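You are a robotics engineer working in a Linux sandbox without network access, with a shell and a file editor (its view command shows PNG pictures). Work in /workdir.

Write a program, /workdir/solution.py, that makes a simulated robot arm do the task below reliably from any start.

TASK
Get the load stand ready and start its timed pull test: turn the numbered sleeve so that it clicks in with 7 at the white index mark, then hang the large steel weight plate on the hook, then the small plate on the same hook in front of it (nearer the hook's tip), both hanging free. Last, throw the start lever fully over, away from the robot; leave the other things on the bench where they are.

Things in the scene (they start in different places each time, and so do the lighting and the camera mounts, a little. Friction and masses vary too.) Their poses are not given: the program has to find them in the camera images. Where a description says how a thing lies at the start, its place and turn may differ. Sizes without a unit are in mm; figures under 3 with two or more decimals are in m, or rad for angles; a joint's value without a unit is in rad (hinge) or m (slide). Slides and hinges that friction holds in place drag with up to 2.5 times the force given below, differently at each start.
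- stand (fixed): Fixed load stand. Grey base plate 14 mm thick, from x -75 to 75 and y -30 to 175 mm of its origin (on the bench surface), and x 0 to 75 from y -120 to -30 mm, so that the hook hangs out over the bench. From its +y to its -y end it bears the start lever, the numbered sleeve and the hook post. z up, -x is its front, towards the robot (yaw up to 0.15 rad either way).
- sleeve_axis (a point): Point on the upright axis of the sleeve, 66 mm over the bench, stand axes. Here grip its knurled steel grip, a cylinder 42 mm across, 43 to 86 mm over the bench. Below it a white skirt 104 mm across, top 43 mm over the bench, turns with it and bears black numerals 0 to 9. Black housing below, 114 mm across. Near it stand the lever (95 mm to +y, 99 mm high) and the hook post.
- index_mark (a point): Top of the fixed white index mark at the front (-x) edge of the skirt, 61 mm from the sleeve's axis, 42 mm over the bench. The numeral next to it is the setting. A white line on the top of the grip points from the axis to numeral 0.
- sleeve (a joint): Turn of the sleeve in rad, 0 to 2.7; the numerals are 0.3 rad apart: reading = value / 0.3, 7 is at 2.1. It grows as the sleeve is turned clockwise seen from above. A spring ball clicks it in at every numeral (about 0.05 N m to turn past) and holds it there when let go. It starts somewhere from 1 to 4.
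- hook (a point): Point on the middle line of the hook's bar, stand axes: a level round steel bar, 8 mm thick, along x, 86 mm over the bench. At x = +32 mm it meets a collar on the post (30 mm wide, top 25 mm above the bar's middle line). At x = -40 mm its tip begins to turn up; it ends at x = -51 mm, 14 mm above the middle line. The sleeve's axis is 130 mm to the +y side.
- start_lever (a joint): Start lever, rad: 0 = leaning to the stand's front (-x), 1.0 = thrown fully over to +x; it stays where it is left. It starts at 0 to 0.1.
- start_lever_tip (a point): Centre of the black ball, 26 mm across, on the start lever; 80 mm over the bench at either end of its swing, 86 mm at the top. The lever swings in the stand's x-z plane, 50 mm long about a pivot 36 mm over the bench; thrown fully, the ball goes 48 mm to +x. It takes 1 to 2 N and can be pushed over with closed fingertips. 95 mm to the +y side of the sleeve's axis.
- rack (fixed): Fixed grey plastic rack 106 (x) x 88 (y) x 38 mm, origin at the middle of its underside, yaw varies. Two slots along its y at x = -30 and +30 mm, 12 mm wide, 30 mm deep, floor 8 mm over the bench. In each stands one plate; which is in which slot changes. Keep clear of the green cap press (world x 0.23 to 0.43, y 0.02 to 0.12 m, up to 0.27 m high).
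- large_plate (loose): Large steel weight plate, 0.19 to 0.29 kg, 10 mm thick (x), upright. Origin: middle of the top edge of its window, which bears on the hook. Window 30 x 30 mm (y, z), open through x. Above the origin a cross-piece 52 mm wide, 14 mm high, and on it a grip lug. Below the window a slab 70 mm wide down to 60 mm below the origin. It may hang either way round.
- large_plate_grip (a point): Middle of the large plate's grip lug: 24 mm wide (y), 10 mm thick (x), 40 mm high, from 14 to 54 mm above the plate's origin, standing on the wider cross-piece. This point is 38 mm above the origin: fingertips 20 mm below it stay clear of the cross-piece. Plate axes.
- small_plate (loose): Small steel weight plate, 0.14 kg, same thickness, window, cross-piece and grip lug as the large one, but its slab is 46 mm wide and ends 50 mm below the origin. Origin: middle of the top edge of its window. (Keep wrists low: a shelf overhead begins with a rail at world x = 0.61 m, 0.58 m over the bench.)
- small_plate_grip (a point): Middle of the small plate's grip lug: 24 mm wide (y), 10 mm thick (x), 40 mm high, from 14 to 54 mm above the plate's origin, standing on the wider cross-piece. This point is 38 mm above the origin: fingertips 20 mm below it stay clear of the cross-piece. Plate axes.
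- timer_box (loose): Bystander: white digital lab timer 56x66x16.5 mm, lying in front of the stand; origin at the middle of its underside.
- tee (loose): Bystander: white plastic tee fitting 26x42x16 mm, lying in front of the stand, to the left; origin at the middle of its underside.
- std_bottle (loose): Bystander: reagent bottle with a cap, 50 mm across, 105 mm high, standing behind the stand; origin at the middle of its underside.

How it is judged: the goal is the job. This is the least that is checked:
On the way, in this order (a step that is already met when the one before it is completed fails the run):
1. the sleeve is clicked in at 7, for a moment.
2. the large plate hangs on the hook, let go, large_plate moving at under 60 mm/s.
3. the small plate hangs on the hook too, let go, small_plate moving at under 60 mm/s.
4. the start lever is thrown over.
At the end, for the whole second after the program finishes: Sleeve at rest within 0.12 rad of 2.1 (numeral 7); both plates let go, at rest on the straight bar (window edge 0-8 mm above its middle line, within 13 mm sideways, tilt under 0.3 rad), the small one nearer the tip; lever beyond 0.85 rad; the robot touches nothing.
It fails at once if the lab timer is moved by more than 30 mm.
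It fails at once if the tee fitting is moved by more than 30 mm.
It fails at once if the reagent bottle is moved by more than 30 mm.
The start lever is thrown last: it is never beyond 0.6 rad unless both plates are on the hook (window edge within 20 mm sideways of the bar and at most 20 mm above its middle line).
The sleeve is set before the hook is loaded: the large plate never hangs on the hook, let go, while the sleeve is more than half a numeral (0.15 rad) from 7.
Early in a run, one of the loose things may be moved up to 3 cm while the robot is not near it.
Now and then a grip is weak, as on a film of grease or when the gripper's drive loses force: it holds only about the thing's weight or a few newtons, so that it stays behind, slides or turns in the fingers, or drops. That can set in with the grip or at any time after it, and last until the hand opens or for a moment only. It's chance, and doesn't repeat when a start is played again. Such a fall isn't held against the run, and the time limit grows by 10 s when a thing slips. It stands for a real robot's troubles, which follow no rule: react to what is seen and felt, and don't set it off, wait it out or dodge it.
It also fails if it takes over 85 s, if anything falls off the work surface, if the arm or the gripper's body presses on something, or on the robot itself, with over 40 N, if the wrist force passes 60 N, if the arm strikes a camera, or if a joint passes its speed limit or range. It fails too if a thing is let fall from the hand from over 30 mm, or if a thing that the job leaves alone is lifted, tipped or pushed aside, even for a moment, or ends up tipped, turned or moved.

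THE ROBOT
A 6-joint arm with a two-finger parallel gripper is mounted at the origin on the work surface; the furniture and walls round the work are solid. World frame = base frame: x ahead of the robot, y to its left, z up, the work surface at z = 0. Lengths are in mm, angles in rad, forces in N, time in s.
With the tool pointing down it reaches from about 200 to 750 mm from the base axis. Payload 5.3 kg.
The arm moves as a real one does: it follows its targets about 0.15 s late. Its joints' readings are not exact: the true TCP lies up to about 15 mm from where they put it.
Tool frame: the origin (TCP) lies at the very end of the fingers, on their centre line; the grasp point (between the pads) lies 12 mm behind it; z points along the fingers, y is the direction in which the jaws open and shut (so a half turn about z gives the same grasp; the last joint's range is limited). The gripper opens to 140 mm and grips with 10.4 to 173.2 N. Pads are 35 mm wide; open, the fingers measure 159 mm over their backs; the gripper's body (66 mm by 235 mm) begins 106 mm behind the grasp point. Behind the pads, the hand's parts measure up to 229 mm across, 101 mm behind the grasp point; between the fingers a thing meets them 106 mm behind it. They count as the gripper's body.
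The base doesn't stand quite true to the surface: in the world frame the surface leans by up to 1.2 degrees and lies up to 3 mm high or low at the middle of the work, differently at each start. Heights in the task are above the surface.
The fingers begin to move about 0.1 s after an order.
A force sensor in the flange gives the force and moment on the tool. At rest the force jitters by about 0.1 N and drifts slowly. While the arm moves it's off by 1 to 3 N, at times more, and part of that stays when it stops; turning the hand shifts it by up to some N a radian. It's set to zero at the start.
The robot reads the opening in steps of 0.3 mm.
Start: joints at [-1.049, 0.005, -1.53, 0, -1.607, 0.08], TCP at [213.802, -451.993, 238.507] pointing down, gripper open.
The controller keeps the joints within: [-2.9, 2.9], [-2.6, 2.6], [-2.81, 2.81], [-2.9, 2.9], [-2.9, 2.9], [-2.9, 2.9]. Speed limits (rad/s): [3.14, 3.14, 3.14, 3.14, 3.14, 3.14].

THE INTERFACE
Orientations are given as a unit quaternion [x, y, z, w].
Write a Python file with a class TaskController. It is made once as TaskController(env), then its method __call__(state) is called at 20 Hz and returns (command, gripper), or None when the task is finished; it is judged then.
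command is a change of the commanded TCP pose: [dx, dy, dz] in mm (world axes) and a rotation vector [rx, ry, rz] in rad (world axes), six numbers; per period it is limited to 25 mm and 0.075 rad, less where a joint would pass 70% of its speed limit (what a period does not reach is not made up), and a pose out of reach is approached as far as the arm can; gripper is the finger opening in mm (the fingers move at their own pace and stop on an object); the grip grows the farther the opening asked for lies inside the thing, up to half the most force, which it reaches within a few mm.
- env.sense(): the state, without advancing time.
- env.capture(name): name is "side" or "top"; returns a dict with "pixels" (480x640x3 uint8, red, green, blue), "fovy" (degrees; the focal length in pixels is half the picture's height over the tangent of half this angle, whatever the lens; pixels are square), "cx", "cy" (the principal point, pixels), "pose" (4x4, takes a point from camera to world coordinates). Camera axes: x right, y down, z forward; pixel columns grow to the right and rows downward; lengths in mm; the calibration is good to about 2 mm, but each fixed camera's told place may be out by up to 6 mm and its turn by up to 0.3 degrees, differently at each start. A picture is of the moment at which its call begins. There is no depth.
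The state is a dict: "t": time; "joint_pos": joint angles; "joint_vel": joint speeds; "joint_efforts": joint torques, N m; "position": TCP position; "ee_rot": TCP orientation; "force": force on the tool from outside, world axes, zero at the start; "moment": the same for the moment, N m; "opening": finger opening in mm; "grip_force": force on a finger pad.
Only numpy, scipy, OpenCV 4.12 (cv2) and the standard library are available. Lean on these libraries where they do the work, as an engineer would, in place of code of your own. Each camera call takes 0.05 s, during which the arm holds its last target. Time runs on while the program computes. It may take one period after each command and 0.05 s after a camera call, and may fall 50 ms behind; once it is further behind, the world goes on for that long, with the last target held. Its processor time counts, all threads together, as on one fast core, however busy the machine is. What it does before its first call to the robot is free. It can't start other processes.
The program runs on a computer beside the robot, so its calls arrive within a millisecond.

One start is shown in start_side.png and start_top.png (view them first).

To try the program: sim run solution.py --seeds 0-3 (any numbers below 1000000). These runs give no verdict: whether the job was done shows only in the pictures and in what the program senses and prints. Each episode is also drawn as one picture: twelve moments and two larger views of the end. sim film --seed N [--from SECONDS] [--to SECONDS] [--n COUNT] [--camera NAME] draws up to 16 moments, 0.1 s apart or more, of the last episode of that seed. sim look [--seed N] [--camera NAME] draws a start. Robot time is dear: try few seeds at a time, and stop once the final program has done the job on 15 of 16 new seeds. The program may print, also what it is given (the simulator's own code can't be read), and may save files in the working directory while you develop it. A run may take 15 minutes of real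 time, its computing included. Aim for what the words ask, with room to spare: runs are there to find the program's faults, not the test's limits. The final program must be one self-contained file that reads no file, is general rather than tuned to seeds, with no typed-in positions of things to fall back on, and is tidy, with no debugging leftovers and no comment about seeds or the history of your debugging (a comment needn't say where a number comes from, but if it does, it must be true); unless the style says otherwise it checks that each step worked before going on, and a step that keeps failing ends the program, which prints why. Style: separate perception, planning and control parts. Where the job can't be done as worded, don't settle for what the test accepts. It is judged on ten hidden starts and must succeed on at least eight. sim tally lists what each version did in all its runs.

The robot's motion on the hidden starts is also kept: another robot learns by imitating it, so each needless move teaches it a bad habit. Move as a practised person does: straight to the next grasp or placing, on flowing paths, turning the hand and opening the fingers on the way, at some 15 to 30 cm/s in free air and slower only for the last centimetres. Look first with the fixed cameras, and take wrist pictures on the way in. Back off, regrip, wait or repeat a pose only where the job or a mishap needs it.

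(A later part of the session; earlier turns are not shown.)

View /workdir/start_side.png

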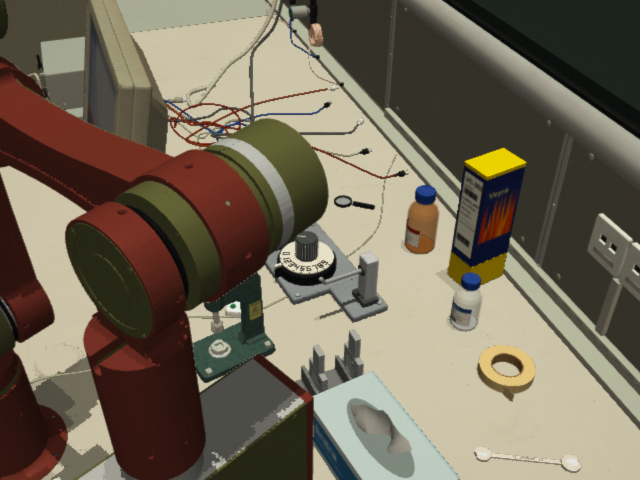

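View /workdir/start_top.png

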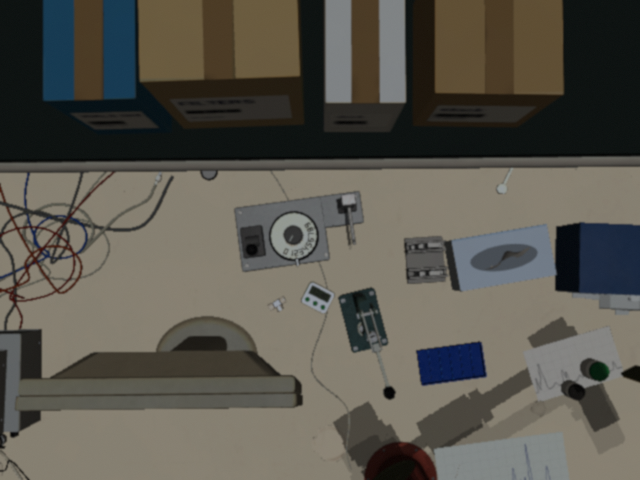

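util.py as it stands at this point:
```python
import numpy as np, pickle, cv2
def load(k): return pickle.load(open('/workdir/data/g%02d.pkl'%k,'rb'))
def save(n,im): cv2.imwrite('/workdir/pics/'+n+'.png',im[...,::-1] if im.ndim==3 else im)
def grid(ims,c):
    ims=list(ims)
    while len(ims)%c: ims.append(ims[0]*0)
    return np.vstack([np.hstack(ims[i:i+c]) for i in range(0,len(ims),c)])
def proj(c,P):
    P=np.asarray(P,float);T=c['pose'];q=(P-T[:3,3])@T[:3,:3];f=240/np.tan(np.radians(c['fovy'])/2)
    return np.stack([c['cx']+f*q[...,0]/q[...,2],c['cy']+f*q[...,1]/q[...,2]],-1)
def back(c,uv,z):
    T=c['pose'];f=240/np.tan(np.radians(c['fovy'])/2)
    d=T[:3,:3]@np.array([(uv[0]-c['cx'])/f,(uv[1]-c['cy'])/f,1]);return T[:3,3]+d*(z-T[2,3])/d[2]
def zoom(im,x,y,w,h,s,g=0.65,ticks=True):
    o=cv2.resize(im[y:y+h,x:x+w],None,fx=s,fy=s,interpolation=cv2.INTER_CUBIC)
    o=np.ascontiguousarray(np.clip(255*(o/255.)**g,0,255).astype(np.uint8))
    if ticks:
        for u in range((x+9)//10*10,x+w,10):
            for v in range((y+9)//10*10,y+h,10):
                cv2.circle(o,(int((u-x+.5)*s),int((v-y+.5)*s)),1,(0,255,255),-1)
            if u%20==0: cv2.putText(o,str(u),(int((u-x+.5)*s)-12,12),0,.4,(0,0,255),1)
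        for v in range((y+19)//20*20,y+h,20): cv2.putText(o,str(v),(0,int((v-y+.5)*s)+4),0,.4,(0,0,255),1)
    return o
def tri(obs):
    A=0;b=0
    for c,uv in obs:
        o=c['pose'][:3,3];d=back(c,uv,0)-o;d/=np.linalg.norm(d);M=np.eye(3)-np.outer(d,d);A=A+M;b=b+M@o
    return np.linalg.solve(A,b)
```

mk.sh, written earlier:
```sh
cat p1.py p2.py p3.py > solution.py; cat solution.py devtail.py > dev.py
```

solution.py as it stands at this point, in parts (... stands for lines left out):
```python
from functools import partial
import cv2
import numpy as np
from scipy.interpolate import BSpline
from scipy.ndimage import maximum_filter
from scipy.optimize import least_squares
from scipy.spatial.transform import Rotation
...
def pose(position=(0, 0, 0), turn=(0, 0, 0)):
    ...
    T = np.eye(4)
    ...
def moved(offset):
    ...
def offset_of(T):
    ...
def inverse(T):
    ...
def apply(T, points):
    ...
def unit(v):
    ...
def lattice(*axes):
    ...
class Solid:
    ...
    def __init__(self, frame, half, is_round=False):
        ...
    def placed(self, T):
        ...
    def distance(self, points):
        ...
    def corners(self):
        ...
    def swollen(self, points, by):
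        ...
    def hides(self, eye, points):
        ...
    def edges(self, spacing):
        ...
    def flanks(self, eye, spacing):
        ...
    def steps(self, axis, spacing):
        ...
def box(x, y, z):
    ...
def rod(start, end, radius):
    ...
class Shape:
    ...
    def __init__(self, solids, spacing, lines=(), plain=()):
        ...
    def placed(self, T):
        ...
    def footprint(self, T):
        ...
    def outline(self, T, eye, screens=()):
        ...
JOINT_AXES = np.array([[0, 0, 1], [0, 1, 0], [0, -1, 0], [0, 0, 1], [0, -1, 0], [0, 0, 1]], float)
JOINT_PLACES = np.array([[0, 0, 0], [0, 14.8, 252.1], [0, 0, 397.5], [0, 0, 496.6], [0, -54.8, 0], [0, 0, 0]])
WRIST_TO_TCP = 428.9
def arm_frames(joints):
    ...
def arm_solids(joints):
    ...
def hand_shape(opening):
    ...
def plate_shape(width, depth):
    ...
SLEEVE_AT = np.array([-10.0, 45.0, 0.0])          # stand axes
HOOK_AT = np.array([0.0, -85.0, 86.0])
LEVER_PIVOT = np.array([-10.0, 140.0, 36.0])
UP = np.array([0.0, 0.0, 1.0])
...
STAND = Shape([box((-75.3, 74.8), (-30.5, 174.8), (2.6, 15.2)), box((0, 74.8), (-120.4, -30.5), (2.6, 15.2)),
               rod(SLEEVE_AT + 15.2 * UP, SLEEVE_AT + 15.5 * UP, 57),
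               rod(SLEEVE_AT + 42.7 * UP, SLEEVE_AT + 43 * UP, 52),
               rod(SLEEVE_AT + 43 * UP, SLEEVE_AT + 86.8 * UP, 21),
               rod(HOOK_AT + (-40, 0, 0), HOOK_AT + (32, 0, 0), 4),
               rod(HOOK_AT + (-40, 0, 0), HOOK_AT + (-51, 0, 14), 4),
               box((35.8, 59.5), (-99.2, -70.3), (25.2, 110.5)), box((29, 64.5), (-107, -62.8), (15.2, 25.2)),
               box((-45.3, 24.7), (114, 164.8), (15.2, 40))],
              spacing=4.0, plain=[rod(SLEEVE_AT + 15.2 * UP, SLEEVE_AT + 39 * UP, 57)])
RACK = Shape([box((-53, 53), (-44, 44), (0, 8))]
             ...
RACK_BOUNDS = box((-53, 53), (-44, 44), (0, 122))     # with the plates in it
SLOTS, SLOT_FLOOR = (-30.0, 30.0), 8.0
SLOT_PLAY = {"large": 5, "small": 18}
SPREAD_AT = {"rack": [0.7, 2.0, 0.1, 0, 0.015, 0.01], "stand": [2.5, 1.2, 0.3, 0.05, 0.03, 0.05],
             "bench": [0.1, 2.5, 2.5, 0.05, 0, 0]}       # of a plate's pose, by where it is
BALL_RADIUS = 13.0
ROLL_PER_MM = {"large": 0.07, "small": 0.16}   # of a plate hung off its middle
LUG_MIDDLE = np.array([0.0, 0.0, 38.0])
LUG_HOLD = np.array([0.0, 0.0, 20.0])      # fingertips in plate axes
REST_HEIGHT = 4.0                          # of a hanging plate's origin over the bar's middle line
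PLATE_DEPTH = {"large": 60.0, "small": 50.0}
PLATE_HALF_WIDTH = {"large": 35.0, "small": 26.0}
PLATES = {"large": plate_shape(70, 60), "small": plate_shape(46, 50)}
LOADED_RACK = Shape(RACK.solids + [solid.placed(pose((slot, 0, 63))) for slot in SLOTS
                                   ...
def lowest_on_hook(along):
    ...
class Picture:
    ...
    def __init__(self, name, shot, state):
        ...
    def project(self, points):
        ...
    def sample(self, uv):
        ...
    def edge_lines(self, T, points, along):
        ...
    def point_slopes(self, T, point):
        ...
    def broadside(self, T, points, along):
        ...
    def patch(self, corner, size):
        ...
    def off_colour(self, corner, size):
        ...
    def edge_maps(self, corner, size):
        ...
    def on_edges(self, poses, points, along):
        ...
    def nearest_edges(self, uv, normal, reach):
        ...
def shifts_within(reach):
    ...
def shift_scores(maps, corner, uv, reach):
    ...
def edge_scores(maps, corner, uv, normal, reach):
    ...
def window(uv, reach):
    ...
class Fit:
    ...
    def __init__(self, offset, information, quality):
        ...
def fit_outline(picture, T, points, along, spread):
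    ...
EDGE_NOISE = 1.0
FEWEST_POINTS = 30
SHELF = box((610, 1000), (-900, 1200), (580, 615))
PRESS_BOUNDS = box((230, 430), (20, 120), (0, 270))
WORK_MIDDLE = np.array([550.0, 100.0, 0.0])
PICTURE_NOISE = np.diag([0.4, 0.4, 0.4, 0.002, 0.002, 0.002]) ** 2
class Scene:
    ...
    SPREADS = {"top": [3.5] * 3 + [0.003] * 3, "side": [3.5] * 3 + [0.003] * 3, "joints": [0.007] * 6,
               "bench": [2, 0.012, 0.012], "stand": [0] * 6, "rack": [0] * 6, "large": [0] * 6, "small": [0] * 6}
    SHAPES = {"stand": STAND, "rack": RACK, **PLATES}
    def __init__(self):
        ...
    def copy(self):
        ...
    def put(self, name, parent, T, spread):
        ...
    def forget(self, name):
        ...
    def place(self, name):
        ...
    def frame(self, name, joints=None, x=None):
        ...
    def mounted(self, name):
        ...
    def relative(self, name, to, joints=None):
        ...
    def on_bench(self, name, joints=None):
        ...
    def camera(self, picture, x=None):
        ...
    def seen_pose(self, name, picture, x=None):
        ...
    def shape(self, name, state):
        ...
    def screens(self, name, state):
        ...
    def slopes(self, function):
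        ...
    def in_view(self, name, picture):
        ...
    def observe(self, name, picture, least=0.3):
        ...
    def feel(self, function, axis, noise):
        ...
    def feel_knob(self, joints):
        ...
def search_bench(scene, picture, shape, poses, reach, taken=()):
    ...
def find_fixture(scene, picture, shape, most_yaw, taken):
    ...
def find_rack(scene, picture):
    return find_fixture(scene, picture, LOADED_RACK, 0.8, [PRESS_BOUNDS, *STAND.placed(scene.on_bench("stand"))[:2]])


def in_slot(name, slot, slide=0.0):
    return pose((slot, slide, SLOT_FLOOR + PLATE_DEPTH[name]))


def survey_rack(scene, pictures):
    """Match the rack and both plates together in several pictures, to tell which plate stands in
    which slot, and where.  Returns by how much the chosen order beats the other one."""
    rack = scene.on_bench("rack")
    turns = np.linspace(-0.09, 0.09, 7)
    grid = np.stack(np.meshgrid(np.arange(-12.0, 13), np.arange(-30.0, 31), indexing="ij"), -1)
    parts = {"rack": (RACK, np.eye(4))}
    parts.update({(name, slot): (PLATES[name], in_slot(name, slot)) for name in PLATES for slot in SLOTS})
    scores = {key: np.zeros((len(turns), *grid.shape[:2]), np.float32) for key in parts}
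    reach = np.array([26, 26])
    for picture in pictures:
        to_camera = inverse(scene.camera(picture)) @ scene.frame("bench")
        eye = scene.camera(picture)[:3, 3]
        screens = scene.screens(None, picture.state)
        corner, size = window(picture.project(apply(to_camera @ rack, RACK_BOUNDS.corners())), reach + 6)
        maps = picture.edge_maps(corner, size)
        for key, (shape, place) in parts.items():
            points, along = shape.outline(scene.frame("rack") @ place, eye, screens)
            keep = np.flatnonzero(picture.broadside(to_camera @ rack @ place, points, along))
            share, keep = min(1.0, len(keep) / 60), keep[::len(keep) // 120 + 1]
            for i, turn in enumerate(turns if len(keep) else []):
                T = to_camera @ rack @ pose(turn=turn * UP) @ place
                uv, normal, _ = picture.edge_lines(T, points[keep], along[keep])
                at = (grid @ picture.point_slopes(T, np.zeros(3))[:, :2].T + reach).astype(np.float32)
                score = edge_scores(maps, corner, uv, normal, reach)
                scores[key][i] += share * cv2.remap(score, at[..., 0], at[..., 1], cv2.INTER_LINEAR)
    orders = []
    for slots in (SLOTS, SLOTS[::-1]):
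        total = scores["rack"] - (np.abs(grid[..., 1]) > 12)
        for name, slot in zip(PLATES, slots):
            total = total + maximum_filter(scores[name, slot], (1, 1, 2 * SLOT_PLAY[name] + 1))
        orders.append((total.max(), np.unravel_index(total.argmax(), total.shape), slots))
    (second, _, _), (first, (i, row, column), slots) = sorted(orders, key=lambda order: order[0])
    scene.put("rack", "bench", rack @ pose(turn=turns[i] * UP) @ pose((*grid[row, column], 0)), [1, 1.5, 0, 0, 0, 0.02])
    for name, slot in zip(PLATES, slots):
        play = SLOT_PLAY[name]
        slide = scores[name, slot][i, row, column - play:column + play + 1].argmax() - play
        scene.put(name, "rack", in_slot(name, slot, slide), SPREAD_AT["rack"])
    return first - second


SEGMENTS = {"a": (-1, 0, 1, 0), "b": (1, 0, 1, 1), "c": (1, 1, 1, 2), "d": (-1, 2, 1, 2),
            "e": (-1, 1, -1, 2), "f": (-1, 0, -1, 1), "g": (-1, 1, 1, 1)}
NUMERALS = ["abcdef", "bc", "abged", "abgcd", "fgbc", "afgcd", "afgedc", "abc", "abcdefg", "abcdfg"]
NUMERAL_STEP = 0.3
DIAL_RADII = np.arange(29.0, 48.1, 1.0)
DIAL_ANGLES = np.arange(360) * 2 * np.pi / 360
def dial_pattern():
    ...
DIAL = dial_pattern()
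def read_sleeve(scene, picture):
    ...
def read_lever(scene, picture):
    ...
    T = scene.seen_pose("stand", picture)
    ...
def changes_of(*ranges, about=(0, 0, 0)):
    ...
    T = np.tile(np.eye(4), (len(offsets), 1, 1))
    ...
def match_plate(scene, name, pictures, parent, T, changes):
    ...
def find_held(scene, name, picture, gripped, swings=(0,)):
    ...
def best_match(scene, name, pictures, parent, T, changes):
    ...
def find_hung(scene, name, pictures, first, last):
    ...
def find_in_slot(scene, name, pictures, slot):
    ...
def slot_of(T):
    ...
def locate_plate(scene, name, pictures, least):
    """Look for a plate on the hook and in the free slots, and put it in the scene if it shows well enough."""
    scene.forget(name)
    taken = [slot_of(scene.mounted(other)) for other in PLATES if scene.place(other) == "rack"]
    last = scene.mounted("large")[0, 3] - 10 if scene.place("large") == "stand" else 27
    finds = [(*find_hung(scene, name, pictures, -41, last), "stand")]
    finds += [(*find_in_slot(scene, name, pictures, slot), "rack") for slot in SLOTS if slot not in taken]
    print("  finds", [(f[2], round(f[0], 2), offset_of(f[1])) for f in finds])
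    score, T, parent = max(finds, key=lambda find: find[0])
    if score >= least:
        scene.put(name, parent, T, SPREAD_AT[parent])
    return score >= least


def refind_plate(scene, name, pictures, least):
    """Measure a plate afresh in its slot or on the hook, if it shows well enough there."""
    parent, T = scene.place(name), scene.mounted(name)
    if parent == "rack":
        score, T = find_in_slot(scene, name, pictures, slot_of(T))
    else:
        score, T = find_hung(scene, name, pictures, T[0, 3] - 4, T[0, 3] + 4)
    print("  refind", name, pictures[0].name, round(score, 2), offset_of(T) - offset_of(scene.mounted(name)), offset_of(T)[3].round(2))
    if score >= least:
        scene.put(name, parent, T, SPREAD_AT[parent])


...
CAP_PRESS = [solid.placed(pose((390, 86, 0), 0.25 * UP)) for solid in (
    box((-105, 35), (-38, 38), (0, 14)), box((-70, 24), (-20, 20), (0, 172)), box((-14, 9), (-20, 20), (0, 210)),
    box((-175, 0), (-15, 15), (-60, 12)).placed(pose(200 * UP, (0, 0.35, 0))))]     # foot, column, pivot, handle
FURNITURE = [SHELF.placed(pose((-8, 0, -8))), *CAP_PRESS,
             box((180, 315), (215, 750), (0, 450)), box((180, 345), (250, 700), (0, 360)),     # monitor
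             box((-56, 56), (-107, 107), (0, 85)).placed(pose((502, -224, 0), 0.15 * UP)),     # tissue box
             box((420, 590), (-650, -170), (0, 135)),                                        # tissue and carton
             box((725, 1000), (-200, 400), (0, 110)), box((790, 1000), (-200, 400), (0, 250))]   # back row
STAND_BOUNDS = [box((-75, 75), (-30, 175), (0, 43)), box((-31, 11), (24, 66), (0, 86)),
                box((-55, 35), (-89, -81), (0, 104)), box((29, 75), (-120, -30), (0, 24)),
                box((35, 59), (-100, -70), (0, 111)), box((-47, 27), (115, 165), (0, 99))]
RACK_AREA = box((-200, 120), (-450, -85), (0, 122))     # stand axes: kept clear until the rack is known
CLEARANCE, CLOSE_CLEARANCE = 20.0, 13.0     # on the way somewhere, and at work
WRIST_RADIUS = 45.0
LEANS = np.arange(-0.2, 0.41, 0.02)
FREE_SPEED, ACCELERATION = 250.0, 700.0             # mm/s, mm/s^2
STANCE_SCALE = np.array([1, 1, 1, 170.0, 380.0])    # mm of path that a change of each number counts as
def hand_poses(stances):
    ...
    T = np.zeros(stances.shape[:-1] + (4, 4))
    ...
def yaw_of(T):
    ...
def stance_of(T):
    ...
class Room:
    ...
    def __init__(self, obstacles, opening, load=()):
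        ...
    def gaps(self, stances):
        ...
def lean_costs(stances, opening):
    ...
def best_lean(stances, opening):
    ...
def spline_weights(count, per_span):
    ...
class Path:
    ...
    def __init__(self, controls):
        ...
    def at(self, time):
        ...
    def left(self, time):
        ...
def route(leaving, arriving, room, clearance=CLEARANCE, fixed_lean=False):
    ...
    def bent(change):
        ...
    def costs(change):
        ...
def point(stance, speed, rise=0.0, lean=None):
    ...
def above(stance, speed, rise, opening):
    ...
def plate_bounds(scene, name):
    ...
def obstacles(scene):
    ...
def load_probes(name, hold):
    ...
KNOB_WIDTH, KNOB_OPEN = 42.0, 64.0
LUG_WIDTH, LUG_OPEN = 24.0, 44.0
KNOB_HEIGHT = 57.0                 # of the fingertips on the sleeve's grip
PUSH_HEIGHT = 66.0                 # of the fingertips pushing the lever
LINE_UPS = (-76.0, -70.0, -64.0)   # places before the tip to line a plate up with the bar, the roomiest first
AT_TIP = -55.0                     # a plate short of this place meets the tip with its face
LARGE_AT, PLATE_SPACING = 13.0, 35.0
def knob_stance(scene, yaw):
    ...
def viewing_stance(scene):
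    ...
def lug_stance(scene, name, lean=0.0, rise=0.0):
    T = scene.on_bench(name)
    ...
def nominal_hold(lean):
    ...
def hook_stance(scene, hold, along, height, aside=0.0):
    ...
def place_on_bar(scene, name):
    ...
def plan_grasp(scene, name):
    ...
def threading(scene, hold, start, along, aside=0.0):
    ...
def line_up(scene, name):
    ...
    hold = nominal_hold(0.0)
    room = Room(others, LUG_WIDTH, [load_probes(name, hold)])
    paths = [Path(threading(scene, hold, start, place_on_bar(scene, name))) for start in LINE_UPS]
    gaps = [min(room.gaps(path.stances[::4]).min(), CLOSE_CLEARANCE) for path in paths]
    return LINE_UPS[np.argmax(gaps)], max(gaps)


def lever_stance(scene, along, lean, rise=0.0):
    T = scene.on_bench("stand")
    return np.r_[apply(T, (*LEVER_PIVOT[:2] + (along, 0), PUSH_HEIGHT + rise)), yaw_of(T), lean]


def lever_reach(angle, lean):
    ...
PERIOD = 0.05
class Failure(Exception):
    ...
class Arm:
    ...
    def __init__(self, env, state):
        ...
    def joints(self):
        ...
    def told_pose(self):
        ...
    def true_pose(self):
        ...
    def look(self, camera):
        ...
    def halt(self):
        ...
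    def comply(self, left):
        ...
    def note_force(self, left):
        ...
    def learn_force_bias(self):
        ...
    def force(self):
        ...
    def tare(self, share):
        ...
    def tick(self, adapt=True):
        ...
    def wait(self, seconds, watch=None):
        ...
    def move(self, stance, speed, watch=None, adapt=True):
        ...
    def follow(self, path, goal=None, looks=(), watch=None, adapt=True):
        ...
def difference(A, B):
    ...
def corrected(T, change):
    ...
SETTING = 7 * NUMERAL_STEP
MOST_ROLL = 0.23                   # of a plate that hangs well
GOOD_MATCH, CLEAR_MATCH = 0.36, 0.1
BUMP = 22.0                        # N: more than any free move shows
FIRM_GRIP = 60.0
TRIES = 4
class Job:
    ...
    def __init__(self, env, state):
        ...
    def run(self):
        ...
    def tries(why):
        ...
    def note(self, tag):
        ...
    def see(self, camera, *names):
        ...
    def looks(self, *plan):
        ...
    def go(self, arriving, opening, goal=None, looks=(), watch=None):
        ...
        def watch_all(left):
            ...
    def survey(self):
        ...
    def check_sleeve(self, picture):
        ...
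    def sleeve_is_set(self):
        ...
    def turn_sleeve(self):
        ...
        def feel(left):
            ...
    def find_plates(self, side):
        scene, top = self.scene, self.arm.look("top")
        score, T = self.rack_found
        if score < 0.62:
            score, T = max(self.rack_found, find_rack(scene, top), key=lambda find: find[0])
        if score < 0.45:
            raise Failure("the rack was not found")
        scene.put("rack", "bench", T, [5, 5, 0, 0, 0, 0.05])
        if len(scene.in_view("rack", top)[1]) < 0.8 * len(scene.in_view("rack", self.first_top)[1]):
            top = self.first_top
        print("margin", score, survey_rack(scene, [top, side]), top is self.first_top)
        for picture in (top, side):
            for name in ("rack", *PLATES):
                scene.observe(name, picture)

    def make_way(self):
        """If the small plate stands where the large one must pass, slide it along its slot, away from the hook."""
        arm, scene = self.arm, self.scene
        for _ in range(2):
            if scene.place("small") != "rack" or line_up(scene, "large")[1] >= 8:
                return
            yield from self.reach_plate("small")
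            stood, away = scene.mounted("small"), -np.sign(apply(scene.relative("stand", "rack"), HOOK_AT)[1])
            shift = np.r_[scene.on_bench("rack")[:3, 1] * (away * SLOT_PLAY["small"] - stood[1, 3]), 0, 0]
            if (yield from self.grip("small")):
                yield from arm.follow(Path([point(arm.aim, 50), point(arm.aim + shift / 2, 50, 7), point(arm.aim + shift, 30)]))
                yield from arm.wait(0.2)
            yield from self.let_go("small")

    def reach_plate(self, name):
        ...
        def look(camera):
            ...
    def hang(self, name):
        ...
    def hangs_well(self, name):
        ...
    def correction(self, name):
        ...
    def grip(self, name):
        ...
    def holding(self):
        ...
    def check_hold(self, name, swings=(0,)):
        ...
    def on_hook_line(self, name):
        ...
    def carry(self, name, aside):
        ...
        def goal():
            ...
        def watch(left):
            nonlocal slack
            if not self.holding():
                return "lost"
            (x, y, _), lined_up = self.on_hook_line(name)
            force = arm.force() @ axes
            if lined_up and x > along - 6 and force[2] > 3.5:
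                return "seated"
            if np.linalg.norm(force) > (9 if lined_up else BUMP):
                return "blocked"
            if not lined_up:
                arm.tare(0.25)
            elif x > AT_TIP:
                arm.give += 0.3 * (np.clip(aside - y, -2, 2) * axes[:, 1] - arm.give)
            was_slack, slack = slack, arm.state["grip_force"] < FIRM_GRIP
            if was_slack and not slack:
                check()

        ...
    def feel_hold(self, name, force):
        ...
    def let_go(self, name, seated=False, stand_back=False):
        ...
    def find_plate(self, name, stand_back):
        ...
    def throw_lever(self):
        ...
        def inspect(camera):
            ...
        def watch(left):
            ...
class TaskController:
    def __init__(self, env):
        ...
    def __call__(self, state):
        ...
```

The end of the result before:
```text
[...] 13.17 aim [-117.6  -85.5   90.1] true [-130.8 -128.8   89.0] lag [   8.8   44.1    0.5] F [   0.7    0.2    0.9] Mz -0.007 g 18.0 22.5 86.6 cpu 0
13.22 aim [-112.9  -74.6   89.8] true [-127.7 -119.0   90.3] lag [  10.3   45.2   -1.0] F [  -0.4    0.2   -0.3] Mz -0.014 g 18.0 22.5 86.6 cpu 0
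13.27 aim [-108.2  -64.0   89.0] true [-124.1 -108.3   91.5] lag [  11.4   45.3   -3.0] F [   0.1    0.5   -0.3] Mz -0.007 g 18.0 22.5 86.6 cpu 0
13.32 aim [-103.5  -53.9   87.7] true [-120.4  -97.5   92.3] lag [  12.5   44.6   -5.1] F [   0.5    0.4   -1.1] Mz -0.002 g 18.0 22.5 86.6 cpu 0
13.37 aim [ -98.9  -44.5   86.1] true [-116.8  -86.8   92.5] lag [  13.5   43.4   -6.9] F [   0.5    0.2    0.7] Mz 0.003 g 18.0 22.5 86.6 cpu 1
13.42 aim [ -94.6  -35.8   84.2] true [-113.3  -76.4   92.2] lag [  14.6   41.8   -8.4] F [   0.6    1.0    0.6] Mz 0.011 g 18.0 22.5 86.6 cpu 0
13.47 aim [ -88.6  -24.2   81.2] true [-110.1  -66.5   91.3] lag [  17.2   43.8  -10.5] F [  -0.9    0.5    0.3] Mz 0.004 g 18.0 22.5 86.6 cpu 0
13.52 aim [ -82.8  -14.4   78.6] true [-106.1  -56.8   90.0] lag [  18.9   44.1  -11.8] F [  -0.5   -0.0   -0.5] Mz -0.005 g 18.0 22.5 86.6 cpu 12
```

```bash
cd /workdir && cat > t15.py <<'E'
import sys
from util import *
from solution import *
np.set_printoptions(precision=1,suppress=True,linewidth=220,formatter={'float':lambda v:'%6.1f'%v})
L=pickle.load(open('data/%s.pkl'%sys.argv[1],'rb'));a,b=map(float,sys.argv[2:4]);q0=None
for k in [k for k in L['ticks'] if a<=k['t']<=b][::2]:
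    q=np.array(k['joint_pos']);s=least_squares(lambda j:difference(arm_frames(j)[-1],k['sent'])*[1,1,1,300,300,300],q).x
    q0=q if q0 is None else q0
    print('%.2f'%k['t'],'q',(q-q0)*1e3,'cmd',(s-q0)*1e3,'tau',np.array(k['joint_efforts'])[[0,3,5]])
E
python3 t15.py r28235_500 22.7 24.5; python3 t15.py r27148_108 17.6 19.2
```

```text
22.73 q [   0.0    0.0    0.0    0.0    0.0    0.0] cmd [  40.0   -7.6    4.7  -41.5    2.5  192.2] tau [   8.8   -5.4    1.2]
22.82 q [  18.2   -2.4    0.1  -17.7   -0.1  100.6] cmd [  57.4   -3.9    7.8  -58.6    5.1  287.3] tau [   8.2   -5.5    1.2]
22.93 q [  36.6   -2.5    0.6  -35.5   -0.1  200.9] cmd [  76.0   11.4   22.4  -77.6    6.2  392.1] tau [   8.7   -5.8    1.3]
23.07 q [  60.0   -0.9    8.8  -58.9   -0.1  328.5] cmd [  76.8   27.4   38.4  -78.7    6.2  399.4] tau [   6.7   -5.4    0.8]
23.18 q [  68.5    8.6   20.2  -67.7   -0.0  376.7] cmd [  76.0   45.2   55.2  -78.3    7.2  398.5] tau [   6.5   -5.2    0.6]
23.27 q [  72.1   24.3   36.0  -72.2    1.2  396.1] cmd [  75.4   60.1   68.0  -78.0    9.3  397.8] tau [   7.3   -5.6    0.7]
23.38 q [  74.0   41.7   52.4  -75.7    5.1  402.7] cmd [  74.8   74.2   79.3  -77.8   12.1  397.2] tau [   7.6   -5.4    0.7]
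23.48 q [  75.1   58.1   66.3  -77.2    8.4  404.5] cmd [  74.4   87.8   90.0  -77.6   15.1  396.7] tau [   7.6   -5.6    0.8]
23.57 q [  75.8   73.3   78.5  -78.0   11.8  404.8] cmd [  73.7  100.9   99.2  -77.4   18.9  396.0] tau [   7.5   -5.6    0.8]
23.68 q [  76.0   87.6   89.3  -78.4   15.5  404.8] cmd [  72.9  112.1  105.6  -77.3   23.8  395.3] tau [   7.4   -5.6    0.6]
23.77 q [  76.0  100.4   98.0  -78.6   19.9  404.8] cmd [  72.4  121.0  109.6  -77.2   28.6  394.7] tau [   5.8   -5.6    0.3]
23.88 q [  76.0  111.4  104.4  -78.7   24.6  404.8] cmd [  71.9  128.2  112.9  -77.1   32.5  394.2] tau [   3.9   -5.6   -0.1]
23.98 q [  76.0  120.3  108.8  -78.7   29.2  404.9] cmd [  71.4  134.4  115.9  -77.0   35.7  393.7] tau [   1.6   -5.6   -0.6]
24.07 q [  76.0  127.6  112.4  -78.7   33.1  404.0] cmd [  70.9  139.8  118.6  -76.9   38.4  393.2] tau [  -1.1   -5.6   -0.7]
24.18 q [  76.0  133.8  115.4  -78.7   36.3  403.0] cmd [  70.5  144.6  121.1  -76.8   40.7  392.9] tau [  -4.2   -5.6   -0.8]
24.27 q [  76.0  139.1  118.2  -78.7   39.1  402.2] cmd [  70.2  149.0  123.4  -76.8   42.7  392.5] tau [  -7.5   -5.5   -0.8]
24.38 q [  75.9  144.0  120.7  -78.7   41.4  401.6] cmd [  70.0  151.2  124.7  -76.8   43.7  392.3] tau [  -9.1   -5.4   -0.7]
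24.48 q [  75.2  146.8  123.4  -78.7   41.6  401.2] cmd [  75.4  145.8  122.3  -78.7   41.5  401.2] tau [  -7.6   -5.6   -0.5]
17.60 q [   0.0    0.0    0.0    0.0    0.0    0.0] cmd [  94.8   31.5   22.8   -8.1    6.2   78.4] tau [   8.6   -5.7    0.9]
17.75 q [  65.1   11.4   13.9   -3.1    0.0   54.1] cmd [ 117.9   55.1   45.2   -8.8    7.3   97.1] tau [   6.6   -6.3    0.9]
17.85 q [  93.8   27.2   28.5   -5.0    0.0   78.0] cmd [ 115.4   81.1   72.1   -7.6    6.6   93.7] tau [   5.1   -6.1    0.7]
18.00 q [ 112.4   56.9   53.9   -6.9    0.4   92.1] cmd [ 111.6   96.8   88.8   -6.6    5.7   89.7] tau [   5.7   -6.0    0.7]
18.10 q [ 113.1   76.7   72.0   -7.3    2.9   92.3] cmd [ 108.3  110.9  103.8   -6.0    4.9   86.3] tau [   1.8   -5.6    0.3]
18.20 q [ 113.1   94.2   88.7   -7.3    3.5   92.2] cmd [ 105.4  124.6  116.0   -5.5    6.4   83.2] tau [  -7.8   -5.0   -0.9]
18.30 q [ 111.9  109.7  103.3   -7.3    4.4   87.9] cmd [ 103.0  136.7  123.1   -5.2   11.5   80.8] tau [  -8.9   -4.4   -0.8]
18.40 q [ 108.8  123.5  114.5   -7.3    7.3   84.4] cmd [ 101.0  147.3  127.4   -5.0   17.8   78.9] tau [  -8.5   -3.7   -0.8]
18.50 q [ 105.4  135.7  121.6   -7.3   12.3   81.6] cmd [  99.2  157.3  132.4   -4.9   22.8   77.0] tau [  -8.4   -3.0   -0.8]
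18.60 q [ 102.3  146.6  127.0   -7.3   17.7   79.3] cmd [  97.6  166.1  137.5   -4.8   26.6   75.5] tau [  -8.3   -2.3   -0.7]
18.70 q [  99.7  156.4  132.1   -7.3   22.5   77.3] cmd [  96.3  173.5  141.9   -4.7   29.5   74.2] tau [  -8.3   -1.5   -0.7]
18.80 q [  97.7  164.9  137.1   -7.3   26.5   75.6] cmd [  95.2  179.7  145.7   -4.7   31.9   73.1] tau [  -8.3   -0.8   -0.7]
18.90 q [  96.2  172.2  141.5   -7.3   29.4   74.2] cmd [  94.3  185.0  148.9   -4.6   34.0   72.2] tau [  -8.4   -0.1   -0.8]
19.00 q [  95.0  178.4  145.2   -7.2   32.0   73.1] cmd [  93.5  189.8  151.9   -4.6   35.9   71.4] tau [  -8.4    0.7   -0.8]
19.10 q [  94.1  183.6  148.7   -7.2   33.4   72.1] cmd [  94.0  183.7  148.8   -7.2   33.4   72.0] tau [  -9.2    1.5   -0.8]
19.20 q [  93.7  185.4  150.8   -7.2   33.4   71.6] cmd [  94.0  183.7  148.8   -7.2   33.4   72.0] tau [  -8.8    0.6   -0.7]
```

```bash
cd /workdir && cat > sv.py <<'E'
import sys
from util import *
from solution import *
# pictures of a log between two times, cropped round a thing, with outlines
L=pickle.load(open('data/%s.pkl'%sys.argv[1],'rb'));a,b=map(float,sys.argv[2:4]);what=sys.argv[4];ims=[]
P=L['pics']
for i,(cam,c,st,sn) in enumerate(P):
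    if a<=st['t']<=b:
        sc=Scene();sc.x,sc.cov,sc.mounts=P[i+1][3] if i+1<len(P) else L['final'];p=Picture(cam,c,st)
        f=Scene();f.x,f.cov,f.mounts=L['final']
        T=f.seen_pose('stand' if what=='hook' else what,p);u=p.project(apply(T,HOOK_AT if what=='hook' else (0,0,50 if what=='rack' else 0))).astype(int)
        h=50 if cam=='top' else 75;u=np.clip(u,h,[640-h,480-h]);s=450/(2*h)
        im=zoom(c['pixels'],u[0]-h,u[1]-h,2*h,2*h,s,.6,False)
        for n in PLATES:
            if n in sc.mounts:
                Tc,q,_=sc.in_view(n,p)
                for w in p.project(apply(Tc,q))[::3]: cv2.circle(im,tuple(((w-u+h+.5)*s).astype(int)),1,(255,0,0) if n=='large' else (0,255,0),-1)
        cv2.putText(im,'%s %.2f'%(cam,st['t']),(4,16),0,.5,(255,255,0),1);ims.append(im)
save('a',grid(ims[:12],min(4,len(ims))))
E
python3 sv.py r28226_506 7.9 12.5 rack
```

View /workdir/pics/a.png

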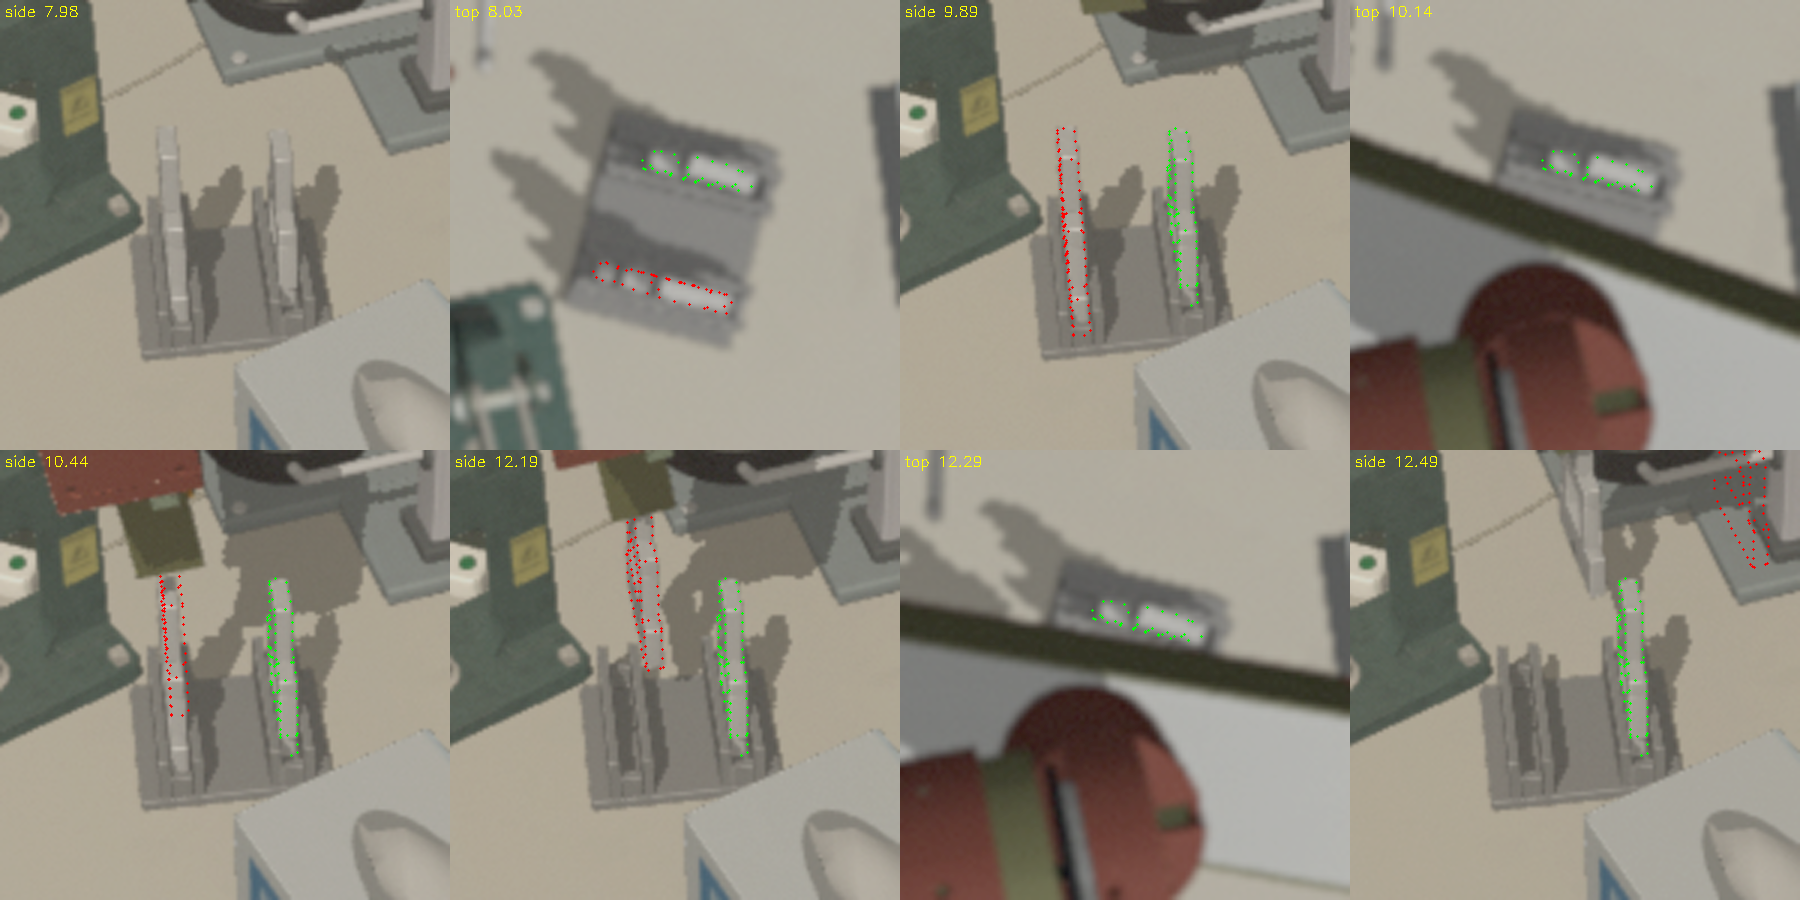

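```bash
cd /workdir && cat > t16.py <<'E'
import sys,glob,time
from util import *
from solution import *
np.set_printoptions(precision=2,suppress=True,linewidth=220)
for f in sorted(glob.glob('data/r2[678]*.pkl'))[5:]:
    L=pickle.load(open(f,'rb'));tk=[t for n,t in L['notes'] if n=='knob1'][0]
    P=[p for p in L['pics'] if p[2]['t']>tk];side=Picture(*P[0][:3]);top=Picture(*P[1][:3])
    sc=Scene();sc.x,sc.cov,sc.mounts=P[2][3];sc.mounts=dict(sc.mounts)
    sl=[slot_of(sc.mounted(n)) for n in PLATES];est=[sc.mounted(n)[1,3] for n in PLATES];out=[]
    t=sc.copy();t.forget('large');t.forget('small');t0=time.process_time()
    for order in (sl,sl[::-1]):
        for n,s in zip(PLATES,order):
            a,T=find_in_slot(t,n,[top,side],s);out+=[a,T[1,3]]
    o=np.array(out);print(f[5:-4],np.array(est),o,'margin %.2f'%(o[0]+o[2]-o[4]-o[6]),'%.2f'%(time.process_time()-t0))
E
python3 t16.py
```

```text
r26905_896 [-1.19 -0.44] [ 0.11  0.    0.2  -1.    0.06 -3.    0.03 -2.  ] margin 0.22 0.10
r26910_894 [-0.09 -1.39] [ 0.03 -1.    0.06 -2.    0.04  3.    0.05  9.  ] margin 0.01 0.10
r26918_898 [-0.34 -0.61] [ 0.21 -1.    0.19 -1.    0.02  0.    0.08 -1.  ] margin 0.30 0.09
r26936_900 [-1.44 -0.89] [ 0.12 -1.    0.16  0.    0.05  1.    0.06  9.  ] margin 0.17 0.09
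r27113_69 [-0.68 -0.9 ] [ 0.27 -1.    0.18 -1.    0.05 -5.    0.09 -2.  ] margin 0.31 0.09
r27115_68 [-0.79 -1.18] [ 0.06  0.    0.14  0.    0.03 -5.    0.07  8.  ] margin 0.10 0.09
r27147_100 [-0.5  -0.91] [ 0.23 -1.    0.19 -1.    0.06  1.    0.13 -1.  ] margin 0.24 0.09
r27148_108 [-1.02 -0.6 ] [ 0.19 -1.    0.21  0.    0.06  1.    0.07 -2.  ] margin 0.27 0.09
r27150_71 [-2.4  -1.78] [ 0.15 -2.    0.21 -2.    0.03 -4.    0.09  7.  ] margin 0.24 0.09
r27167_116 [-1.15 -0.27] [ 0.1  -1.    0.06 -2.    0.02 -5.    0.08 -3.  ] margin 0.06 0.08
r27186_127 [-1.  -0.8] [ 0.21 -2.    0.15 -1.    0.01 -1.    0.07 -2.  ] margin 0.27 0.09
r28226_506 [-0.43 -0.75] [0.21 0.   0.16 5.   0.06 1.   0.25 0.  ] margin 0.06 0.09
r28235_500 [-0.56 -1.06] [ 0.24 -1.    0.23  0.    0.08 -1.    0.15 -1.  ] margin 0.24 0.09
r28240_504 [-1.19 -0.51] [ 0.15 -1.    0.19  0.    0.05  0.    0.05 -1.  ] margin 0.23 0.09
r28242_503 [-0.7  -0.45] [ 0.18 -1.    0.24 -1.    0.1  -1.    0.09 -1.  ] margin 0.23 0.09
```

```bash
cd /workdir && cat > t17.py <<'E'
import sys,glob,time,inspect
from util import *
import solution
from solution import *
np.set_printoptions(precision=2,suppress=True,linewidth=220)
src=inspect.getsource(survey_rack)
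def variant(cond,prior):
    s=src.replace("keep = np.flatnonzero(picture.broadside(to_camera @ rack @ place, points, along))","keep = np.flatnonzero(picture.broadside(to_camera @ rack @ place, points, along)&((key=='rack')|(%s)))"%cond).replace("len(keep) / 60","len(keep) / 25")
    s=s.replace("total = total + maximum_filter(scores[name, slot], (1, 1, 2 * SLOT_PLAY[name] + 1))","total = total + np.maximum(maximum_filter(scores[name, slot], (1, 1, 3)),maximum_filter(scores[name, slot], (1, 1, 2 * SLOT_PLAY[name] + 1))-%g)"%prior)
    g=dict(vars(solution));exec(s,g);return g['survey_rack']
V=[variant(c,p) for c in('True','np.abs(along[:,2])<.5','np.abs(along[:,0])>.5') for p in(0,.2)]
for f in sorted(glob.glob('data/r2[678]*.pkl')):
    L=pickle.load(open(f,'rb'));tk=[t for n,t in L['notes'] if n=='knob1']
    if not tk: continue
    P=[p for p in L['pics'] if p[2]['t']>tk[0]];side=Picture(*P[0][:3]);top=Picture(*P[1][:3])
    if top.name!='top' or side.name!='side': continue
    sc=Scene();sc.x,sc.cov,sc.mounts=P[2][3];sc.mounts=dict(sc.mounts)
    sl=slot_of(sc.mounted('large'));out=[]
    for v in V:
        t=sc.copy();t.forget('large');t.forget('small');m=v(t,[top,side]);out.append(m if slot_of(t.mounted('large'))==sl else -m)
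    print(f[5:-4],np.array(out))
E
python3 t17.py
```

```text
r26494_539 [0.29 0.29 0.45 0.47 0.73 0.79]
r26569_609 [0.03 0.03 0.31 0.3  0.31 0.69]
r26573_606 [0.18 0.16 0.44 0.41 0.41 0.39]
r26575_607 [0.11 0.12 0.32 0.26 0.42 0.45]
r26581_604 [0.34 0.35 0.36 0.37 0.57 0.57]
r26905_896 [0.28 0.31 0.4  0.45 0.45 0.64]
r26910_894 [0.04 0.03 0.28 0.27 0.35 0.68]
r26918_898 [0.35 0.36 0.66 0.73 1.04 1.2 ]
r26936_900 [0.18 0.16 0.45 0.43 0.83 1.03]
r27113_69 [0.46 0.5  0.75 0.75 1.21 1.32]
r27115_68 [0.11 0.11 0.21 0.23 0.53 0.68]
r27147_100 [0.25 0.27 0.42 0.45 1.   1.15]
r27148_108 [0.36 0.45 0.52 0.65 0.52 0.68]
r27150_71 [0.16 0.16 0.34 0.37 0.55 0.75]
r27167_116 [0.32 0.36 0.39 0.48 0.82 1.02]
r27186_127 [0.33 0.36 0.49 0.5  0.8  0.85]
r28226_506 [0.11 0.11 0.17 0.17 0.33 0.49]
r28235_500 [0.4  0.43 0.59 0.63 0.91 0.97]
r28240_504 [0.37 0.4  0.57 0.62 0.83 1.  ]
r28242_503 [0.47 0.47 0.51 0.53 0.77 0.83]
```

```bash
cd /workdir && python3 - <<'E'
def rep(a,b):
    global s
    assert s.count(a)==1,a
    s=s.replace(a,b)
s=open('p1.py').read()
rep('''            keep = np.flatnonzero(picture.broadside(to_camera @ rack @ place, points, along))
            share, keep = min(1.0, len(keep) / 60), keep[::len(keep) // 120 + 1]
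''','''            telling = (shape is RACK) | (np.abs(along[:, 0]) > 0.5) | (np.arange(len(points)) % 12 == 0)
            keep = np.flatnonzero(telling & picture.broadside(to_camera @ rack @ place, points, along))
            share, keep = min(1.0, len(keep) / 30), keep[::len(keep) // 120 + 1]
''')
rep('''    which slot, and where.  Returns by how much the chosen order beats the other one."""''','''    which slot, and where; it is their shoulders that tell.  Returns by how much the chosen order
    beats the other one."""''')
rep('''            total = total + maximum_filter(scores[name, slot], (1, 1, 2 * SLOT_PLAY[name] + 1))
''','''            centred, slid = (maximum_filter(scores[name, slot], (1, 1, 2 * play + 1)) for play in (1, SLOT_PLAY[name]))
            total = total + np.maximum(centred, slid - 0.15)
''')
rep('''    if score >= least:
        scene.put(name, parent, T, SPREAD_AT[parent])
''' if False else '''offset_of(T)[3].round(2))
    if score >= least:
''','''offset_of(T)[3].round(2))
    if score >= least and (parent == "stand" or abs(T[1, 3] - scene.mounted(name)[1, 3]) > 7):
''')
rep('''"""Measure a plate afresh in its slot or on the hook, if it shows well enough there."""''','''"""Measure afresh how a plate hangs, or whether it has been moved along its slot, if it shows well enough."""''')
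open('p1.py','w').write(s)

s=open('p2.py').read()
rep('''def lever_stance(''','''def slide_to_make_way(scene):
    """Where in its slot the small plate must go for the large one to pass, or None if it can stay."""
    if scene.place("small") != "rack" or line_up(scene, "large")[1] >= 8:
        return None

    def room_left(slide):
        trial = scene.copy()
        trial.put("small", "rack", in_slot("small", slot_of(scene.mounted("small")), slide), np.zeros(6))
        return line_up(trial, "large")[1]

    slide = max((-SLOT_PLAY["small"], SLOT_PLAY["small"]), key=room_left)
    return slide if abs(slide - scene.mounted("small")[1, 3]) > 8 else None


def lever_stance(''')
open('p2.py','w').write(s)

s=open('p3.py').read()
rep('''            if scene.place("small") != "rack" or line_up(scene, "large")[1] >= 8:
                return
            yield from self.reach_plate("small")
            stood, away = scene.mounted("small"), -np.sign(apply(scene.relative("stand", "rack"), HOOK_AT)[1])
            shift = np.r_[scene.on_bench("rack")[:3, 1] * (away * SLOT_PLAY["small"] - stood[1, 3]), 0, 0]
''','''            slide = slide_to_make_way(scene)
            if slide is None:
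                return
            yield from self.reach_plate("small")
            shift = np.r_[scene.on_bench("rack")[:3, 1] * (slide - scene.mounted("small")[1, 3]), 0, 0]
''')
rep("np.clip(aside - y, -2, 2)","np.clip(1.5 * (aside - y), -2.5, 2.5)")
open('p3.py','w').write(s)
E
cat >> mk.sh <<'E'
cat dev.py inject.py > inj.py
E
cat > inject.py <<'E'

# fault injection: open the fingers for a moment
INJECT=dict(name='large',after=1.1,ticks=8)
_carry=Job.carry
def carry(self,name,aside):
    g=_carry(self,name,aside);t0=self.arm.state['t'];n=0
    try:
        while True:
            step,o=next(g)
            if name==INJECT['name'] and not INJECT.get('done') and self.arm.state['t']-t0>INJECT['after']:
                n+=1;o=27
                if n>=INJECT['ticks']: INJECT['done']=True;print('injected at',self.on_hook_line(name)[0])
            yield step,o
    except StopIteration as e:
        INJECT['done']=INJECT.get('done') or n>0
        return e.value
Job.carry=carry
E
sed -i 's/^cat p1.py p2.py p3.py > solution.py; cat solution.py devtail.py > dev.py$/cat p1.py p2.py p3.py > solution.py; cat solution.py devtail.py > dev.py/' mk.sh; cat mk.sh; sed -i 's/dev.pycat/dev.py; cat/' mk.sh; sh mk.sh; sim run inj.py --seeds 104,107 | grep -v drawn
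```

```text
cat p1.py p2.py p3.py > solution.py; cat solution.py devtail.py > dev.py
cat dev.py inject.py > inj.py
seed 104: ran (17.47 s, 0.53 s of it while the program computed)
  peaks (forces smoothed over 0.04 s; joint_speed as a share of its limit): {'wrist_N': 9.9, 'joint_speed': 0.35}
  printed:
    knob1 t=8.4 [  0.02  -0.17 -11.27] F [-3.41 -7.42  6.86] grip 49.1 41.0 64.0 give [-0.21 -0.75  0.75]
    clicks 5 5.0 2.111848394913139
    margin 0.8162716 0.58769965 False
      held [1. 0. 0. 0. 0. 0.] 0.22 0.22
    injected at [-73.55 -35.32  36.84]
      held [ -2.   0. -30.   0.   0.   0.] 0.0 -0.08
    seat t=13.8 [-67.72  -3.84  50.97] F [ 0.3   0.77 -0.27] grip 0.0 19.5 18.0 give [0. 0. 0.]
    large lost lean 0.08108389945630001 [-67.82  -3.8   30.21]
      finds [('stand', np.float32(0.01), array([ 26.  , -87.28,  90.  ,   0.16,   0.  ,   0.  ])), ('rack', np.float32(-0.02), array([31., -1., 68.,  0.,  0.,  0.]))]
      finds [('stand', np.float32(-0.03), array([ 15.  , -88.4 ,  90.  ,   0.24,   0.  ,   0.  ])), ('rack', np.float32(-0.04), array([30.35, -5.  , 67.98,  0.  ,  0.03,  0.  ]))]
    Stopped: the large plate has fallen, and is not where it can be taken up
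    LOG r28393_741 stand [559.63 290.02   0.03] rack [516.26 -15.55   0.13] t=15.9
seed 107: ran (16.87 s, 0.53 s of it while the program computed)
  peaks (forces smoothed over 0.04 s; joint_speed as a share of its limit): {'wrist_N': 11.79, 'joint_speed': 0.35}
  printed:
    knob1 t=7.7 [  1.53   1.64 -11.17] F [1.65 9.93 7.52] grip 48.9 41.0 64.0 give [-0.04  1.03  0.39]
    clicks 3 3.0000000000000004 2.129301687433082
    margin 0.8591566 0.7385776 False
      held [ 0.  0. -2.  0.  0.  0.] 0.3 0.3
      held [ 0.5  0.  -2.   0.   0.   0. ] 0.26 0.26
    injected at [-52.09 -95.79  33.99]
    seat t=13.0 [-72.67 -37.86  53.2 ] F [-0.07  0.31  0.18] grip 0.0 18.5 18.0 give [0. 0. 0.]
    large lost lean 0.061117595137172215 [-72.71 -37.71  32.3 ]
      finds [('stand', np.float32(0.01), array([ -8.  , -83.86,  90.  ,  -0.08,   0.  ,   0.  ])), ('rack', np.float32(-0.0), array([27.3 ,  5.  , 67.92,  0.  , -0.06,  0.  ]))]
      finds [('stand', np.float32(-0.01), array([  1.  , -83.86,  90.  ,  -0.08,   0.  ,   0.  ])), ('rack', np.float32(0.03), array([27.3 ,  5.  , 67.92,  0.  , -0.06,  0.  ]))]
    Stopped: the large plate has fallen, and is not where it can be taken up
    LOG r28393_742 stand [547.79 297.01  -0.08] rack [530.6  -34.18   0.09] t=15.4
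2 run
```

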